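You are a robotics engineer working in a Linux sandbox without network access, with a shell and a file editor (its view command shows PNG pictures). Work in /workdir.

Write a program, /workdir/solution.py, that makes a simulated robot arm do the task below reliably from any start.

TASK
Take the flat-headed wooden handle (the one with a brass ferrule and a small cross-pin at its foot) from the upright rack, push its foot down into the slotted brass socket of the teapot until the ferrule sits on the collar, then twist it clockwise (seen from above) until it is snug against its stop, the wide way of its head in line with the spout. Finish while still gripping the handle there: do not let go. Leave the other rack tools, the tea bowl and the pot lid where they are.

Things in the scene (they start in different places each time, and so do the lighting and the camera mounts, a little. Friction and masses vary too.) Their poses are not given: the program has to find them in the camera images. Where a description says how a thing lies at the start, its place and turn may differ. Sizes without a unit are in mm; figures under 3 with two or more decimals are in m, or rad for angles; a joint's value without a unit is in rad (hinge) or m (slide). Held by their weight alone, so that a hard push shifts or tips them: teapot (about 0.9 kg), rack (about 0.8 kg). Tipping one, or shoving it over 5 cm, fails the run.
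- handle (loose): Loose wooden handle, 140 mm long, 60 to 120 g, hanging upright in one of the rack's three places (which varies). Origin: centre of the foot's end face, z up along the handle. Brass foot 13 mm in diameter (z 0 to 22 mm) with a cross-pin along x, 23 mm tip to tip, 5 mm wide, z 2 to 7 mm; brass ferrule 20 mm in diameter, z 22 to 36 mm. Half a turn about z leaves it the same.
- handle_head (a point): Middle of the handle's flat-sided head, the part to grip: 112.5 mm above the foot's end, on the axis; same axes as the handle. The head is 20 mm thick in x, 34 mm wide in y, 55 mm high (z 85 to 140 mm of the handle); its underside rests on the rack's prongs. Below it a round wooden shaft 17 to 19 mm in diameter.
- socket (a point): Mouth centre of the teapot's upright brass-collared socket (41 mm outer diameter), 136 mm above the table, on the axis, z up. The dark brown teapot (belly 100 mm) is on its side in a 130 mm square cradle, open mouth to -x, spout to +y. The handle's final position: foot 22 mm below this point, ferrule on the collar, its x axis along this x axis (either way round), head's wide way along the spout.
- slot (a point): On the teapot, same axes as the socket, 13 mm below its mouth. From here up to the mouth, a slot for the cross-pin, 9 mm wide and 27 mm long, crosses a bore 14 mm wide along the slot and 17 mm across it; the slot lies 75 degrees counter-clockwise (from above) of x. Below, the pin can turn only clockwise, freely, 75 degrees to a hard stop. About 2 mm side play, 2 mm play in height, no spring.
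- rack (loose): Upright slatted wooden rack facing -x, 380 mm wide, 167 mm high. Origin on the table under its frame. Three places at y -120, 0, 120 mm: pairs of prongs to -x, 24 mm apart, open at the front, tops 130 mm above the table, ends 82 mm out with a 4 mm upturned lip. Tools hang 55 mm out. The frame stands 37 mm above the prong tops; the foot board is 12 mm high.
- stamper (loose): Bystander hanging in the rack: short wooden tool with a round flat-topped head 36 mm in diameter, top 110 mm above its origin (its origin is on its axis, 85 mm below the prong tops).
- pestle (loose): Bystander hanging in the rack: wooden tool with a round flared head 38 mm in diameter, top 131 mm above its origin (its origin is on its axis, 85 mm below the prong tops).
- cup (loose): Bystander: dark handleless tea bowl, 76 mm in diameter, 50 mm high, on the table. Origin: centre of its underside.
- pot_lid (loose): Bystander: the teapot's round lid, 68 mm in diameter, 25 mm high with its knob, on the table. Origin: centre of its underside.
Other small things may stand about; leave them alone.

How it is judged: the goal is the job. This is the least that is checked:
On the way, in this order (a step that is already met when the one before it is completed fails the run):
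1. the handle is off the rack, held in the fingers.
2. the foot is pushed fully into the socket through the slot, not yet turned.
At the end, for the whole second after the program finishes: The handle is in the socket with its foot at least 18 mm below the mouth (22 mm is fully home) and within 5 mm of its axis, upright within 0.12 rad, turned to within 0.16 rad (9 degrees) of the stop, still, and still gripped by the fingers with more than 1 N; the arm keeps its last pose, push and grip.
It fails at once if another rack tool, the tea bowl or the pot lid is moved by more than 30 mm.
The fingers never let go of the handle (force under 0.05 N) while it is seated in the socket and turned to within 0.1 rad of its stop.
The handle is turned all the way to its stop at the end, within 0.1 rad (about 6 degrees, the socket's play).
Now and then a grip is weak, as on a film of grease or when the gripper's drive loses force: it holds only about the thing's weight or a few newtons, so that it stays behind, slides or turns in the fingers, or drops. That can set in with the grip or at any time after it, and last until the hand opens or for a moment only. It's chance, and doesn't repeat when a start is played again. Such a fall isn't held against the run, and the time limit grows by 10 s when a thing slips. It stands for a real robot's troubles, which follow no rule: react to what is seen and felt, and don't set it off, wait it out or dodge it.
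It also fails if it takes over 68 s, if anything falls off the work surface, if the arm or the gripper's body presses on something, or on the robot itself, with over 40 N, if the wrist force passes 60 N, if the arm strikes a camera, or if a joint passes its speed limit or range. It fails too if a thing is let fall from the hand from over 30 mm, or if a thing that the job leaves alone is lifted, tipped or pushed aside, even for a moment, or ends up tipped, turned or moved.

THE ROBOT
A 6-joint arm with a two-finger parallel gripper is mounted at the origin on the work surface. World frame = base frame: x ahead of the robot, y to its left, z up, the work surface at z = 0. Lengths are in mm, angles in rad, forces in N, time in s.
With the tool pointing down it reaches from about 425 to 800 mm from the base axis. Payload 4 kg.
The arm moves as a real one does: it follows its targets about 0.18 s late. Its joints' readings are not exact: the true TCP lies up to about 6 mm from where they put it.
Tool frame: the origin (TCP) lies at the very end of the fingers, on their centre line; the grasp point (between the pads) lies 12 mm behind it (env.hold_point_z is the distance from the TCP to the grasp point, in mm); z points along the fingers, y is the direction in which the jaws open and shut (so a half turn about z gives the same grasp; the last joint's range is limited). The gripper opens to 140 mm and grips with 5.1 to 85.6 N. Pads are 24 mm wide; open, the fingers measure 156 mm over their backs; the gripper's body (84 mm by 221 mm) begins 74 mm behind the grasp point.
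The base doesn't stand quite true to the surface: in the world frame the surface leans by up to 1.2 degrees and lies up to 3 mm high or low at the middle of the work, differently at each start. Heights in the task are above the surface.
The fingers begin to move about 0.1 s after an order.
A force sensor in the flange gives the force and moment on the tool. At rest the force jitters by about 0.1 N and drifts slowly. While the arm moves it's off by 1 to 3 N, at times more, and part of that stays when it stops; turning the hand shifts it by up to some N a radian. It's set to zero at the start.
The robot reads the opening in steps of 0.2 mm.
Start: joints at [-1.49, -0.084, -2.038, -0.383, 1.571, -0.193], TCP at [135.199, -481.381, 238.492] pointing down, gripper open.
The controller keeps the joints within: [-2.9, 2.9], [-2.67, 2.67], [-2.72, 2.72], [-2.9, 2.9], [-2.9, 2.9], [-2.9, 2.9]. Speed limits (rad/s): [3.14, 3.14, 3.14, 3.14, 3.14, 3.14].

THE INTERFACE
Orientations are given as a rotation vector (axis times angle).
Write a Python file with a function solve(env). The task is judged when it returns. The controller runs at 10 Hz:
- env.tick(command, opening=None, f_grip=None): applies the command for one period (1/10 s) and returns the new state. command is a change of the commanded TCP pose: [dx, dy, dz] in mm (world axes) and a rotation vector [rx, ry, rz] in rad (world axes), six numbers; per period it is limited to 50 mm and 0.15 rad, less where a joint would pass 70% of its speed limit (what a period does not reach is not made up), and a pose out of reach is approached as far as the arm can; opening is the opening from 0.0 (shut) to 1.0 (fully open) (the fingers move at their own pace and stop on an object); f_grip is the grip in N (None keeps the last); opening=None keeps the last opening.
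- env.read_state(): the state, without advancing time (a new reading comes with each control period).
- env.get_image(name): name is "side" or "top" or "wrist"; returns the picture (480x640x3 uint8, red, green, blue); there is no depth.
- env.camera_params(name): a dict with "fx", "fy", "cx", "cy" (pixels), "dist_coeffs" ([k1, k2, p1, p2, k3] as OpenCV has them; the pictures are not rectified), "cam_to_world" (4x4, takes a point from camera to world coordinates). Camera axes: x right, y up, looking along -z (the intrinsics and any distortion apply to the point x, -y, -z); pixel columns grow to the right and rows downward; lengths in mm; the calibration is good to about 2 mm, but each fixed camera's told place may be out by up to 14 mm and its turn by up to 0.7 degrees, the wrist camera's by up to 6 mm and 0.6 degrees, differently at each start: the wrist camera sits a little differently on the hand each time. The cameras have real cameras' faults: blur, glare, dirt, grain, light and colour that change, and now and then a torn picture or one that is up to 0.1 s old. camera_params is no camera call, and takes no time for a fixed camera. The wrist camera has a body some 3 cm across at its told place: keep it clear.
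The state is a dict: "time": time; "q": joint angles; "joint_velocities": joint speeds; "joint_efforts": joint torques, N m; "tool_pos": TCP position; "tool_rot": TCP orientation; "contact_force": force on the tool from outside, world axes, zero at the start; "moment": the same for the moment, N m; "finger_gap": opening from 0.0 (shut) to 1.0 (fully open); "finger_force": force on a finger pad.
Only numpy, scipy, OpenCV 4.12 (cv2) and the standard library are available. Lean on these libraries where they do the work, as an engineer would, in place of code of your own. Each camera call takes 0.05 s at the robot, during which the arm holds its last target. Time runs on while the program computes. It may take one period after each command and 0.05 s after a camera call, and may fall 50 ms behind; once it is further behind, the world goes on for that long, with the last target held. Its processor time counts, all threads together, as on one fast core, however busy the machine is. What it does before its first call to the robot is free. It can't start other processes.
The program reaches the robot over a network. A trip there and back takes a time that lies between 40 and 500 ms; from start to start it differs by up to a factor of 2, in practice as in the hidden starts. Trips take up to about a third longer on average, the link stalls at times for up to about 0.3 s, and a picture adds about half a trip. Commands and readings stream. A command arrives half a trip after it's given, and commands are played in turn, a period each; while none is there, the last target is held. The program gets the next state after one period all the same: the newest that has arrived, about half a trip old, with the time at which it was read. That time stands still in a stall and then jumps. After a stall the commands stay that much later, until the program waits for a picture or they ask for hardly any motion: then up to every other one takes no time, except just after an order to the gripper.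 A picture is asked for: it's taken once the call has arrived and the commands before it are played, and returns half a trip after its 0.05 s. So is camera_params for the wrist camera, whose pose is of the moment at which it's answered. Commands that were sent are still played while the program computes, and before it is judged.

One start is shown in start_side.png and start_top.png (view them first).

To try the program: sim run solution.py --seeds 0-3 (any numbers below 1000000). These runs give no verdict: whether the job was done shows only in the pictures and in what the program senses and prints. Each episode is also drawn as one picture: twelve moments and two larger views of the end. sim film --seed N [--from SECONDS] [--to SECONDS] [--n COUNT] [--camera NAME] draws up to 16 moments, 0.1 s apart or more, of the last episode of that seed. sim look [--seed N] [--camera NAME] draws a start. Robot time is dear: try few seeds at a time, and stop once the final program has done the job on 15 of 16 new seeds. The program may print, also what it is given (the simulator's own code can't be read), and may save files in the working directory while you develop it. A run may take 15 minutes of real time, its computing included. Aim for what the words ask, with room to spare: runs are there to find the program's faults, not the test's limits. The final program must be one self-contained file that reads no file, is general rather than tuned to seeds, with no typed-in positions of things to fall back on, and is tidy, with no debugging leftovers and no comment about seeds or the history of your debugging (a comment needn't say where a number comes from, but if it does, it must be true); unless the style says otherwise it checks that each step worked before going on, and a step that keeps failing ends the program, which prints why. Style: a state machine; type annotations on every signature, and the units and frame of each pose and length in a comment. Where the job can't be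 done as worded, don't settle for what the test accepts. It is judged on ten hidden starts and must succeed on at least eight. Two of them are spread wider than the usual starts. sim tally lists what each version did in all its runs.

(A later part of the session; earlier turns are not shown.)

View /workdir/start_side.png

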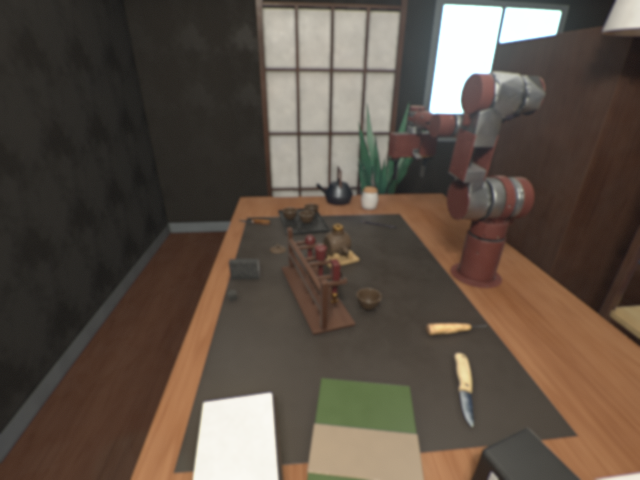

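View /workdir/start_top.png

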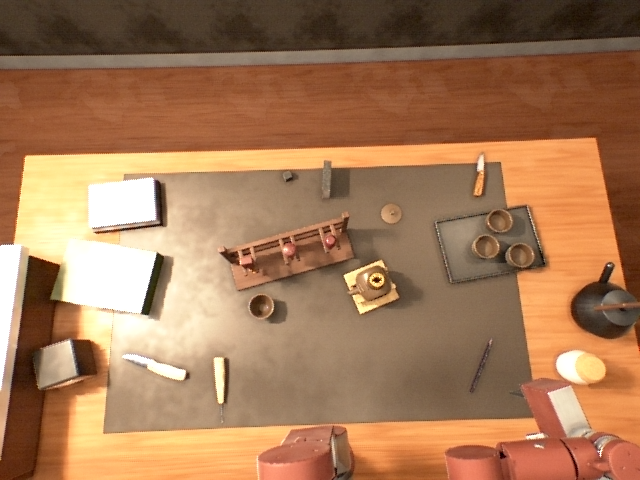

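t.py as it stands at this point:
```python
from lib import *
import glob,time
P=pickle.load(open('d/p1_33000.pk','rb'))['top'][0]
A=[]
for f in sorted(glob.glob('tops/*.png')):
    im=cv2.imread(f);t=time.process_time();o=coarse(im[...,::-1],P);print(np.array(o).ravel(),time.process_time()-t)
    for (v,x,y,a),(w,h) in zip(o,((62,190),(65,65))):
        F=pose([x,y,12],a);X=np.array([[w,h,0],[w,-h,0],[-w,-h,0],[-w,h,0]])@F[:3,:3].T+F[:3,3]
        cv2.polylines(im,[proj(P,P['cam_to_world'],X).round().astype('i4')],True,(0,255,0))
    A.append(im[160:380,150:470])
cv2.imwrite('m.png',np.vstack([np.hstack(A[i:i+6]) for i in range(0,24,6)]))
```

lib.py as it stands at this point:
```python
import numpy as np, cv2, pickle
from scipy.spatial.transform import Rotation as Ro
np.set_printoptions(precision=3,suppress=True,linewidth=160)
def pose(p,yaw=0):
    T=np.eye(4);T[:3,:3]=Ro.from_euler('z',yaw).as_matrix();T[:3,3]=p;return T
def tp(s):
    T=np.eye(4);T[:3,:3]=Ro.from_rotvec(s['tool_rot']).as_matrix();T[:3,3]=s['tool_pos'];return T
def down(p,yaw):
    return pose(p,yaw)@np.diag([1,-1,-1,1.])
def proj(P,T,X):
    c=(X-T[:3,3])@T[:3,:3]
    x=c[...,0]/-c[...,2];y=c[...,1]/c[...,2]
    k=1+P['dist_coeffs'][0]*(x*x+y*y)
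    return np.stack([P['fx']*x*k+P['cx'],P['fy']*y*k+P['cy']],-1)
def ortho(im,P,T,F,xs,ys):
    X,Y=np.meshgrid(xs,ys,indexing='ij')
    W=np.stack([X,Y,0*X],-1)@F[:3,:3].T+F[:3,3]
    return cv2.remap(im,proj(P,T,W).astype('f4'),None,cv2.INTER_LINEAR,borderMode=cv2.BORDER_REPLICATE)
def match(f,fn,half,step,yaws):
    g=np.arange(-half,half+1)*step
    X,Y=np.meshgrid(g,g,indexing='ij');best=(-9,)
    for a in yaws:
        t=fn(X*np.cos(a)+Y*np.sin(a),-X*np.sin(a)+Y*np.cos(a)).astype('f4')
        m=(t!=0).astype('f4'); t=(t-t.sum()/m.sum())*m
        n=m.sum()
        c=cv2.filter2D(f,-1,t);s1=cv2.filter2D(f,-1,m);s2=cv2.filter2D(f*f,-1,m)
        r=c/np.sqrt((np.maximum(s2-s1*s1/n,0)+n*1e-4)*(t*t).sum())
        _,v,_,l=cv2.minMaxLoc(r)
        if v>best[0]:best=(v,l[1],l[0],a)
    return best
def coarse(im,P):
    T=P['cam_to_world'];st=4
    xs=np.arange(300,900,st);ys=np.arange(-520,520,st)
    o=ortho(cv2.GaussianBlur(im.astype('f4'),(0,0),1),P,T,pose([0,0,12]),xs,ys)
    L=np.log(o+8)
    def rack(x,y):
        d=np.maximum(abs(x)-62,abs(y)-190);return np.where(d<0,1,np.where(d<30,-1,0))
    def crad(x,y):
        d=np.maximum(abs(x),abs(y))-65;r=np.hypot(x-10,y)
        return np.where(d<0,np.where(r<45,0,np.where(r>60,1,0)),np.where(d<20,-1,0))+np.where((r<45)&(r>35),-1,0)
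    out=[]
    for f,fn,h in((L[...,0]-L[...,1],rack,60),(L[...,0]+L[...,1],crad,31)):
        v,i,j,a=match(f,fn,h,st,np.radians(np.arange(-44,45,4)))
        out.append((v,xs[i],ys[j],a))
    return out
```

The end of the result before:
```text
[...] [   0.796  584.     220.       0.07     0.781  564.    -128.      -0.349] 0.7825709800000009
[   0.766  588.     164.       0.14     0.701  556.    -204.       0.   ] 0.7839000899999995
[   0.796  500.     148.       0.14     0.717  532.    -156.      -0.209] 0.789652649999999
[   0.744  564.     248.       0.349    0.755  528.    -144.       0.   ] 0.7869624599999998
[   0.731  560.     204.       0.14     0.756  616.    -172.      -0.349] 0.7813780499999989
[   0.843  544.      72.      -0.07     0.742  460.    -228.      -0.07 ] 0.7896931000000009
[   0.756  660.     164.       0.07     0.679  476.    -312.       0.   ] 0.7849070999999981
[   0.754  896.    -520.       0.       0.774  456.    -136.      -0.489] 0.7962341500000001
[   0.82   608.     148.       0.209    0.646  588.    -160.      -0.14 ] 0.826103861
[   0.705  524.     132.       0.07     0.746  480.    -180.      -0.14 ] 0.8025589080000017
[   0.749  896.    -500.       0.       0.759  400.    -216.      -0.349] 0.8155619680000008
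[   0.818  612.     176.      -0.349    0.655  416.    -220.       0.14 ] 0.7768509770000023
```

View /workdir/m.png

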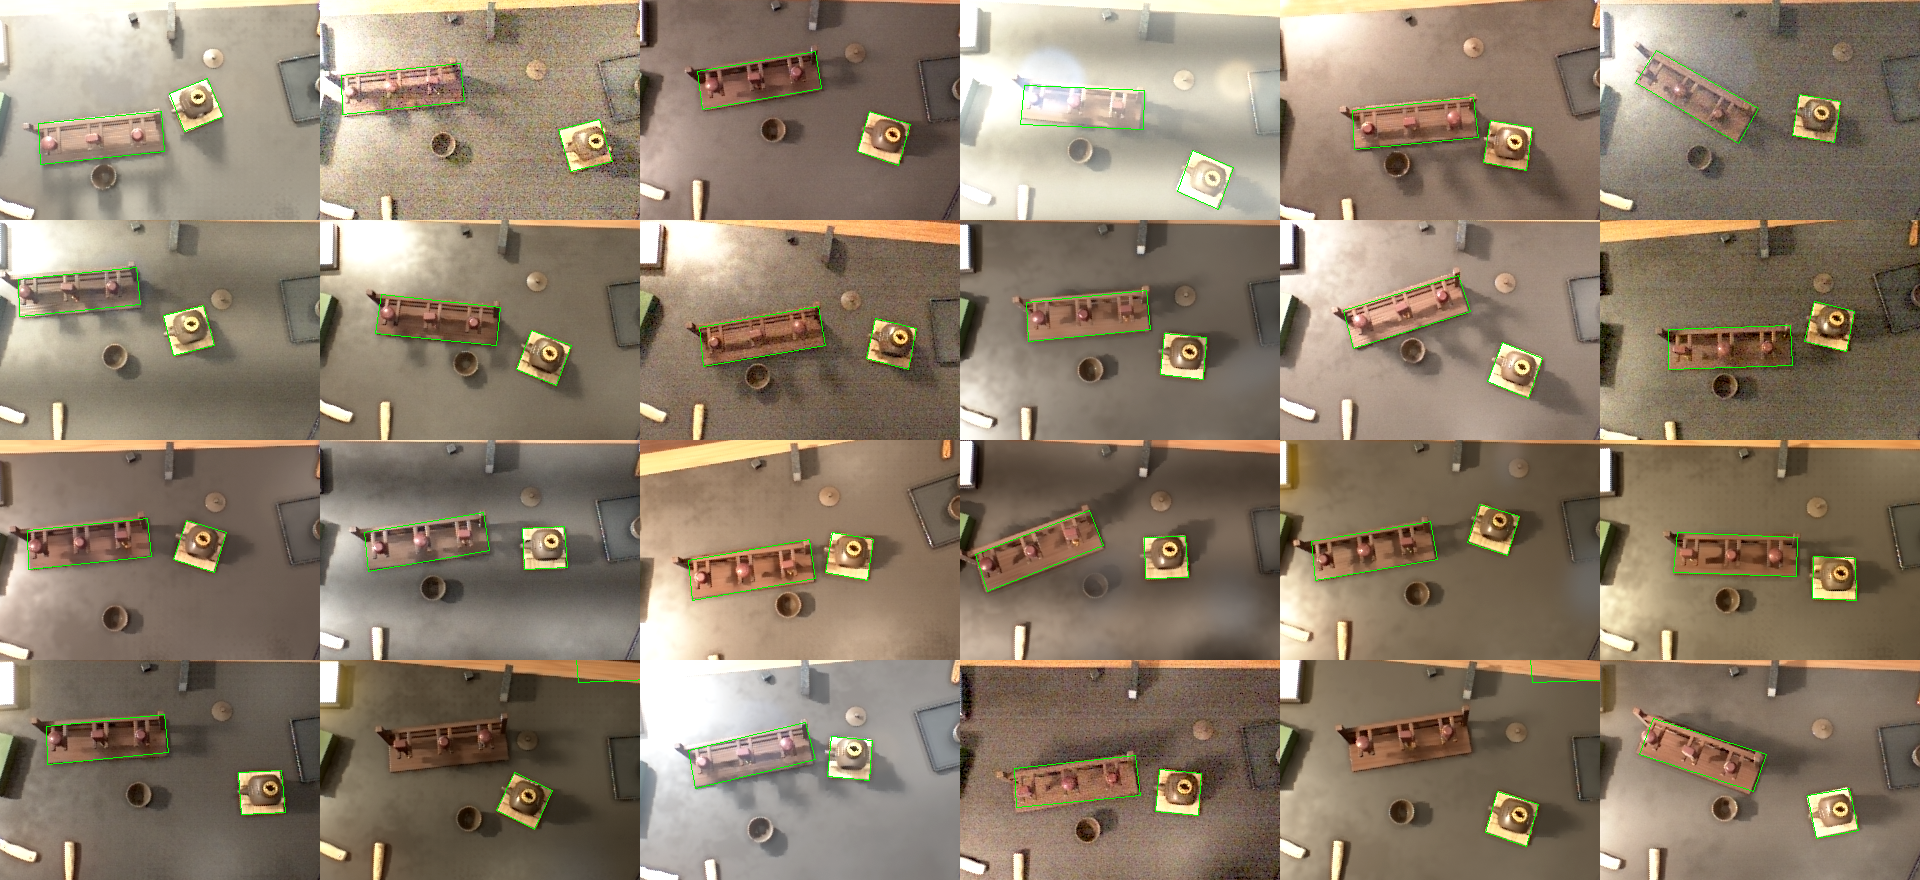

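```bash
cd /workdir; python3 - <<'E'
s=open('lib.py').read()
s=s.replace("def match(f,fn,half,step,yaws):","def match(f,fn,half,step,yaws,mask):").replace("cv2.minMaxLoc(r)","cv2.minMaxLoc(r,mask)").replace("np.arange(-44,45,4)))","np.arange(-44,45,4)),(np.hypot(xs[:,None],ys)<820).astype('u1'))")
open('lib.py','w').write(s)
E
cat lib.py > c1.py; cat >> c1.py <<'E'
def solve(env):
    P=env.camera_params('top');im=env.get_image('top')
    rack,pot=coarse(im,P);print(rack,pot)
    s=env.read_state();cmd=tp(s);log=[];V=[]
    def go(p,yaw,op=None,settle=5):
        nonlocal cmd
        G=down(p,yaw);d=G[:3,3]-cmd[:3,3];r=Ro.from_matrix(G[:3,:3]@cmd[:3,:3].T).as_rotvec()
        n=int(np.ceil(max(np.linalg.norm(d)/25,np.linalg.norm(r)/.1,2)*1.5))
        u=np.linspace(0,1,n+1);u=np.diff(u*u*(3-2*u))
        for k in u: log.append(env.tick(np.r_[d*k,r*k],op))
        for k in range(settle): log.append(env.tick(np.zeros(6),op))
        cmd=G
    def snap(tag):
        im=env.get_image('wrist');p=env.camera_params('wrist');s=env.read_state()
        V.append(dict(tag=tag,im=im,P=p,s=s,cmd=cmd.copy()));print(tag,round(s['time'],2),s['tool_pos']-cmd[:3,3],s['q'],s['contact_force'])
    h=np.pi/2
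    _,x,y,a=pot
    go([x,y,290],a-h);snap('pot')
    go([x,y,290],a);snap('pot')
    go([x,y,290],a+h);snap('pot')
    go([x,y,180],a+h);snap('pot')
    go([x,y,180],a);snap('pot')
    go([x,y,180],a-h);snap('pot')
    go([x,y,290],a-h,settle=0)
    _,x,y,a=rack
    go([x,y,330],a-h);snap('rack')
    for k in (-120,0,120):
        go([x-k*np.sin(a),y+k*np.cos(a),225],a-h);snap('place')
    go([x,y,300],a);snap('rack')
    go([x,y,300],a,.3,10);snap('rack')
    pickle.dump(dict(V=V,log=log,top=(P,im),rack=rack,pot=pot),open(f'd/c{int(P["cam_to_world"][0][3]*100)}.pk','wb'))
E
sim run c1.py --seeds 0-2; ls d
cat > t.py <<'E'
from lib import *
import glob
for f in glob.glob('d/c*.pk'):
    A=[v['im'][...,::-1] for v in pickle.load(open(f,'rb'))['V']]
    cv2.imwrite(f+'.png',np.vstack([np.hstack(A[i:i+3]) for i in range(0,12,3)]))
E
python3 t.py
```

```text
seed 0: ran (35.44 s, 0.13 s of it while the program computed)
  peaks (forces smoothed over 0.04 s; joint_speed as a share of its limit): {'wrist_N': 2.59, 'joint_speed': 0.34}
  printed:
    (0.742658793926239, np.int64(588), np.int64(244), np.float64(0.0)) (0.750203549861908, np.int64(536), np.int64(-240), np.float64(-0.4188790204786391))
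    pot 4.09 [ 0.29  -4.84   5.839] [-0.585  0.152 -1.602 -0.183  1.557  1.405] [ 4.014 -2.408 -0.797]
    pot 7.38 [ 0.337 -4.801  5.84 ] [-0.591  0.141 -1.626 -0.21   1.57  -0.172] [-6.957 -1.311 -0.658]
    pot 10.68 [ 0.347 -4.795  5.854] [-0.597  0.148 -1.607 -0.185  1.585 -1.749] [ -7.963 -12.944  -0.175]
    pot 12.24 [ 0.424 -4.835  6.05 ] [-0.597  0.272 -1.833 -0.534  1.585 -1.749] [ -7.776 -12.995  -0.518]
    pot 15.53 [ 0.313 -4.749  5.778] [-0.591  0.269 -1.849 -0.561  1.571 -0.172] [-7.396 -1.938 -0.333]
    pot 18.81 [ 0.361 -4.781  5.862] [-0.585  0.276 -1.828 -0.532  1.557  1.405] [ 4.668 -3.078 -0.148]
    rack 23.45 [ 0.368 -4.908  5.864] [ 0.24   0.289 -1.301 -0.014  1.558  1.811] [ 1.669 -1.109 -0.279]
    place 25.32 [ 0.457 -4.417  6.224] [ 0.046  0.244 -1.705 -0.375  1.557  1.617] [ 1.839 -0.295 -0.276]
    place 27.2 [ 0.363 -4.863  5.852] [ 0.24   0.35  -1.564 -0.337  1.558  1.811] [ 1.778 -1.161 -0.551]
    place 29.09 [ 0.356 -4.827  5.851] [ 0.413  0.518 -1.319 -0.259  1.559  1.984] [ 1.967 -0.66  -0.497]
    rack 32.4 [ 0.355 -4.738  5.945] [ 0.238  0.281 -1.421 -0.145  1.565  0.237] [-9.073 -3.582 -0.293]
    rack 34.08 [ 0.309 -4.804  5.843] [ 0.237  0.281 -1.422 -0.145  1.565  0.237] [-8.738 -3.878 -0.138]
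seed 1: ran (35.12 s, 0.11 s of it while the program computed)
  peaks (forces smoothed over 0.04 s; joint_speed as a share of its limit): {'wrist_N': 1.62, 'joint_speed': 0.35}
  printed:
    (0.8248145580291748, np.int64(460), np.int64(208), np.float64(0.06981317007977318)) (0.631716787815094, np.int64(552), np.int64(-88), np.float64(0.3490658503988659))
    pot 4.72 [ 0.447 -4.805  5.849] [-0.332  0.054 -1.716 -0.206  1.558  0.889] [-0.084  0.459 -0.299]
    pot 8.06 [ 0.471 -4.761  5.829] [-0.341  0.048 -1.726 -0.216  1.578 -0.69 ] [0.697 8.249 0.522]
    pot 11.41 [ 0.479 -4.742  5.856] [-0.344  0.06  -1.7   -0.182  1.583 -2.264] [-6.333  8.56  -0.294]
    pot 13.03 [ 0.558 -4.751  6.021] [-0.344  0.189 -1.931 -0.543  1.583 -2.264] [-7.054  8.79   0.621]
    pot 16.35 [ 0.447 -4.736  5.805] [-0.341  0.184 -1.955 -0.58   1.578 -0.69 ] [0.158 8.162 0.016]
    pot 19.68 [ 0.479 -4.752  5.854] [-0.332  0.188 -1.945 -0.569  1.558  0.889] [0.469 0.349 0.227]
    rack 23.2 [ 0.496 -4.836  5.835] [ 0.231 -0.138 -1.762 -0.049  1.558  1.732] [-0.685  0.102  0.516]
    place 25.15 [ 0.507 -4.652  5.94 ] [-0.018 -0.151 -2.122 -0.399  1.557  1.483] [-0.542 -0.028  0.522]
    place 26.95 [ 0.503 -4.856  5.848] [ 0.231 -0.057 -2.036 -0.403  1.558  1.732] [-0.714 -0.704  0.058]
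    place 28.67 [ 0.537 -4.855  5.873] [ 0.453  0.11  -1.862 -0.394  1.559  1.954] [-0.669 -0.863 -0.281]
    rack 32.0 [ 0.463 -4.746  5.929] [ 0.227 -0.143 -1.876 -0.176  1.566  0.157] [1.349 7.18  0.162]
    rack 33.75 [ 0.477 -4.751  5.946] [ 0.227 -0.143 -1.876 -0.176  1.566  0.157] [ 0.982  7.245 -0.044]
seed 2: ran (36.24 s, 0.12 s of it while the program computed)
  peaks (forces smoothed over 0.04 s; joint_speed as a share of its limit): {'wrist_N': 1.49, 'joint_speed': 0.34}
  printed:
    (0.7620187401771545, np.int64(520), np.int64(100), np.float64(-0.06981317007977318)) (0.7241531610488892, np.int64(548), np.int64(-220), np.float64(-0.3490658503988659))
    pot 4.37 [ 0.299 -4.846  5.905] [-0.545  0.161 -1.591 -0.182  1.557  1.375] [-0.867 -1.374  0.449]
    pot 7.78 [ 0.327 -4.825  5.909] [-0.551  0.15  -1.615 -0.208  1.571 -0.202] [-0.821  1.735  0.087]
    pot 11.26 [ 0.331 -4.826  5.916] [-0.558  0.158 -1.595 -0.182  1.585 -1.779] [-2.396  2.221  0.01 ]
    pot 13.04 [ 0.378 -4.817  5.993] [-0.558  0.281 -1.821 -0.53   1.585 -1.779] [-2.875  2.237  0.24 ]
    pot 16.48 [ 0.312 -4.788  5.871] [-0.551  0.278 -1.837 -0.558  1.571 -0.202] [-0.183  1.943  0.536]
    pot 19.96 [ 0.345 -4.805  5.922] [-0.545  0.284 -1.816 -0.53   1.557  1.375] [-0.686 -0.805 -0.078]
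    rack 23.69 [ 0.336 -4.873  5.905] [ 0.006 -0.055 -1.688 -0.058  1.557  1.647] [-0.974 -1.174  0.466]
    place 25.81 [ 0.358 -4.782  5.957] [-0.228 -0.029 -2.013 -0.412  1.557  1.412] [-0.604 -0.543  0.16 ]
    place 27.64 [ 0.348 -4.957  5.919] [ 0.006  0.025 -1.956 -0.406  1.557  1.647] [-0.52  -1.301  0.193]
    place 29.5 [ 0.348 -4.887  5.918] [ 0.223  0.156 -1.809 -0.388  1.558  1.864] [-0.698 -1.063  0.177]
    rack 32.99 [ 0.315 -4.799  5.912] [ 0.001 -0.058 -1.8   -0.185  1.567  0.071] [-0.879  2.123  0.164]
    rack 34.85 [ 0.334 -4.817  5.938] [ 0.001 -0.058 -1.8   -0.185  1.567  0.071] [-0.932  2.191 -0.022]
seed 0 drawn, picture: /workdir/pics/film_5_0.png
seed 1 drawn, picture: /workdir/pics/film_5_1.png
seed 2 drawn, picture: /workdir/pics/film_5_2.png
3 run
c31617.pk
c32289.pk
c33000.pk
p0_32289.pk
p0_32289.pk.png
p1_33000.pk
p1_33000.pk.png
```

View /workdir/d/c33000.pk.png

View /workdir/d/c32289.pk.png

View /workdir/d/c31617.pk.png

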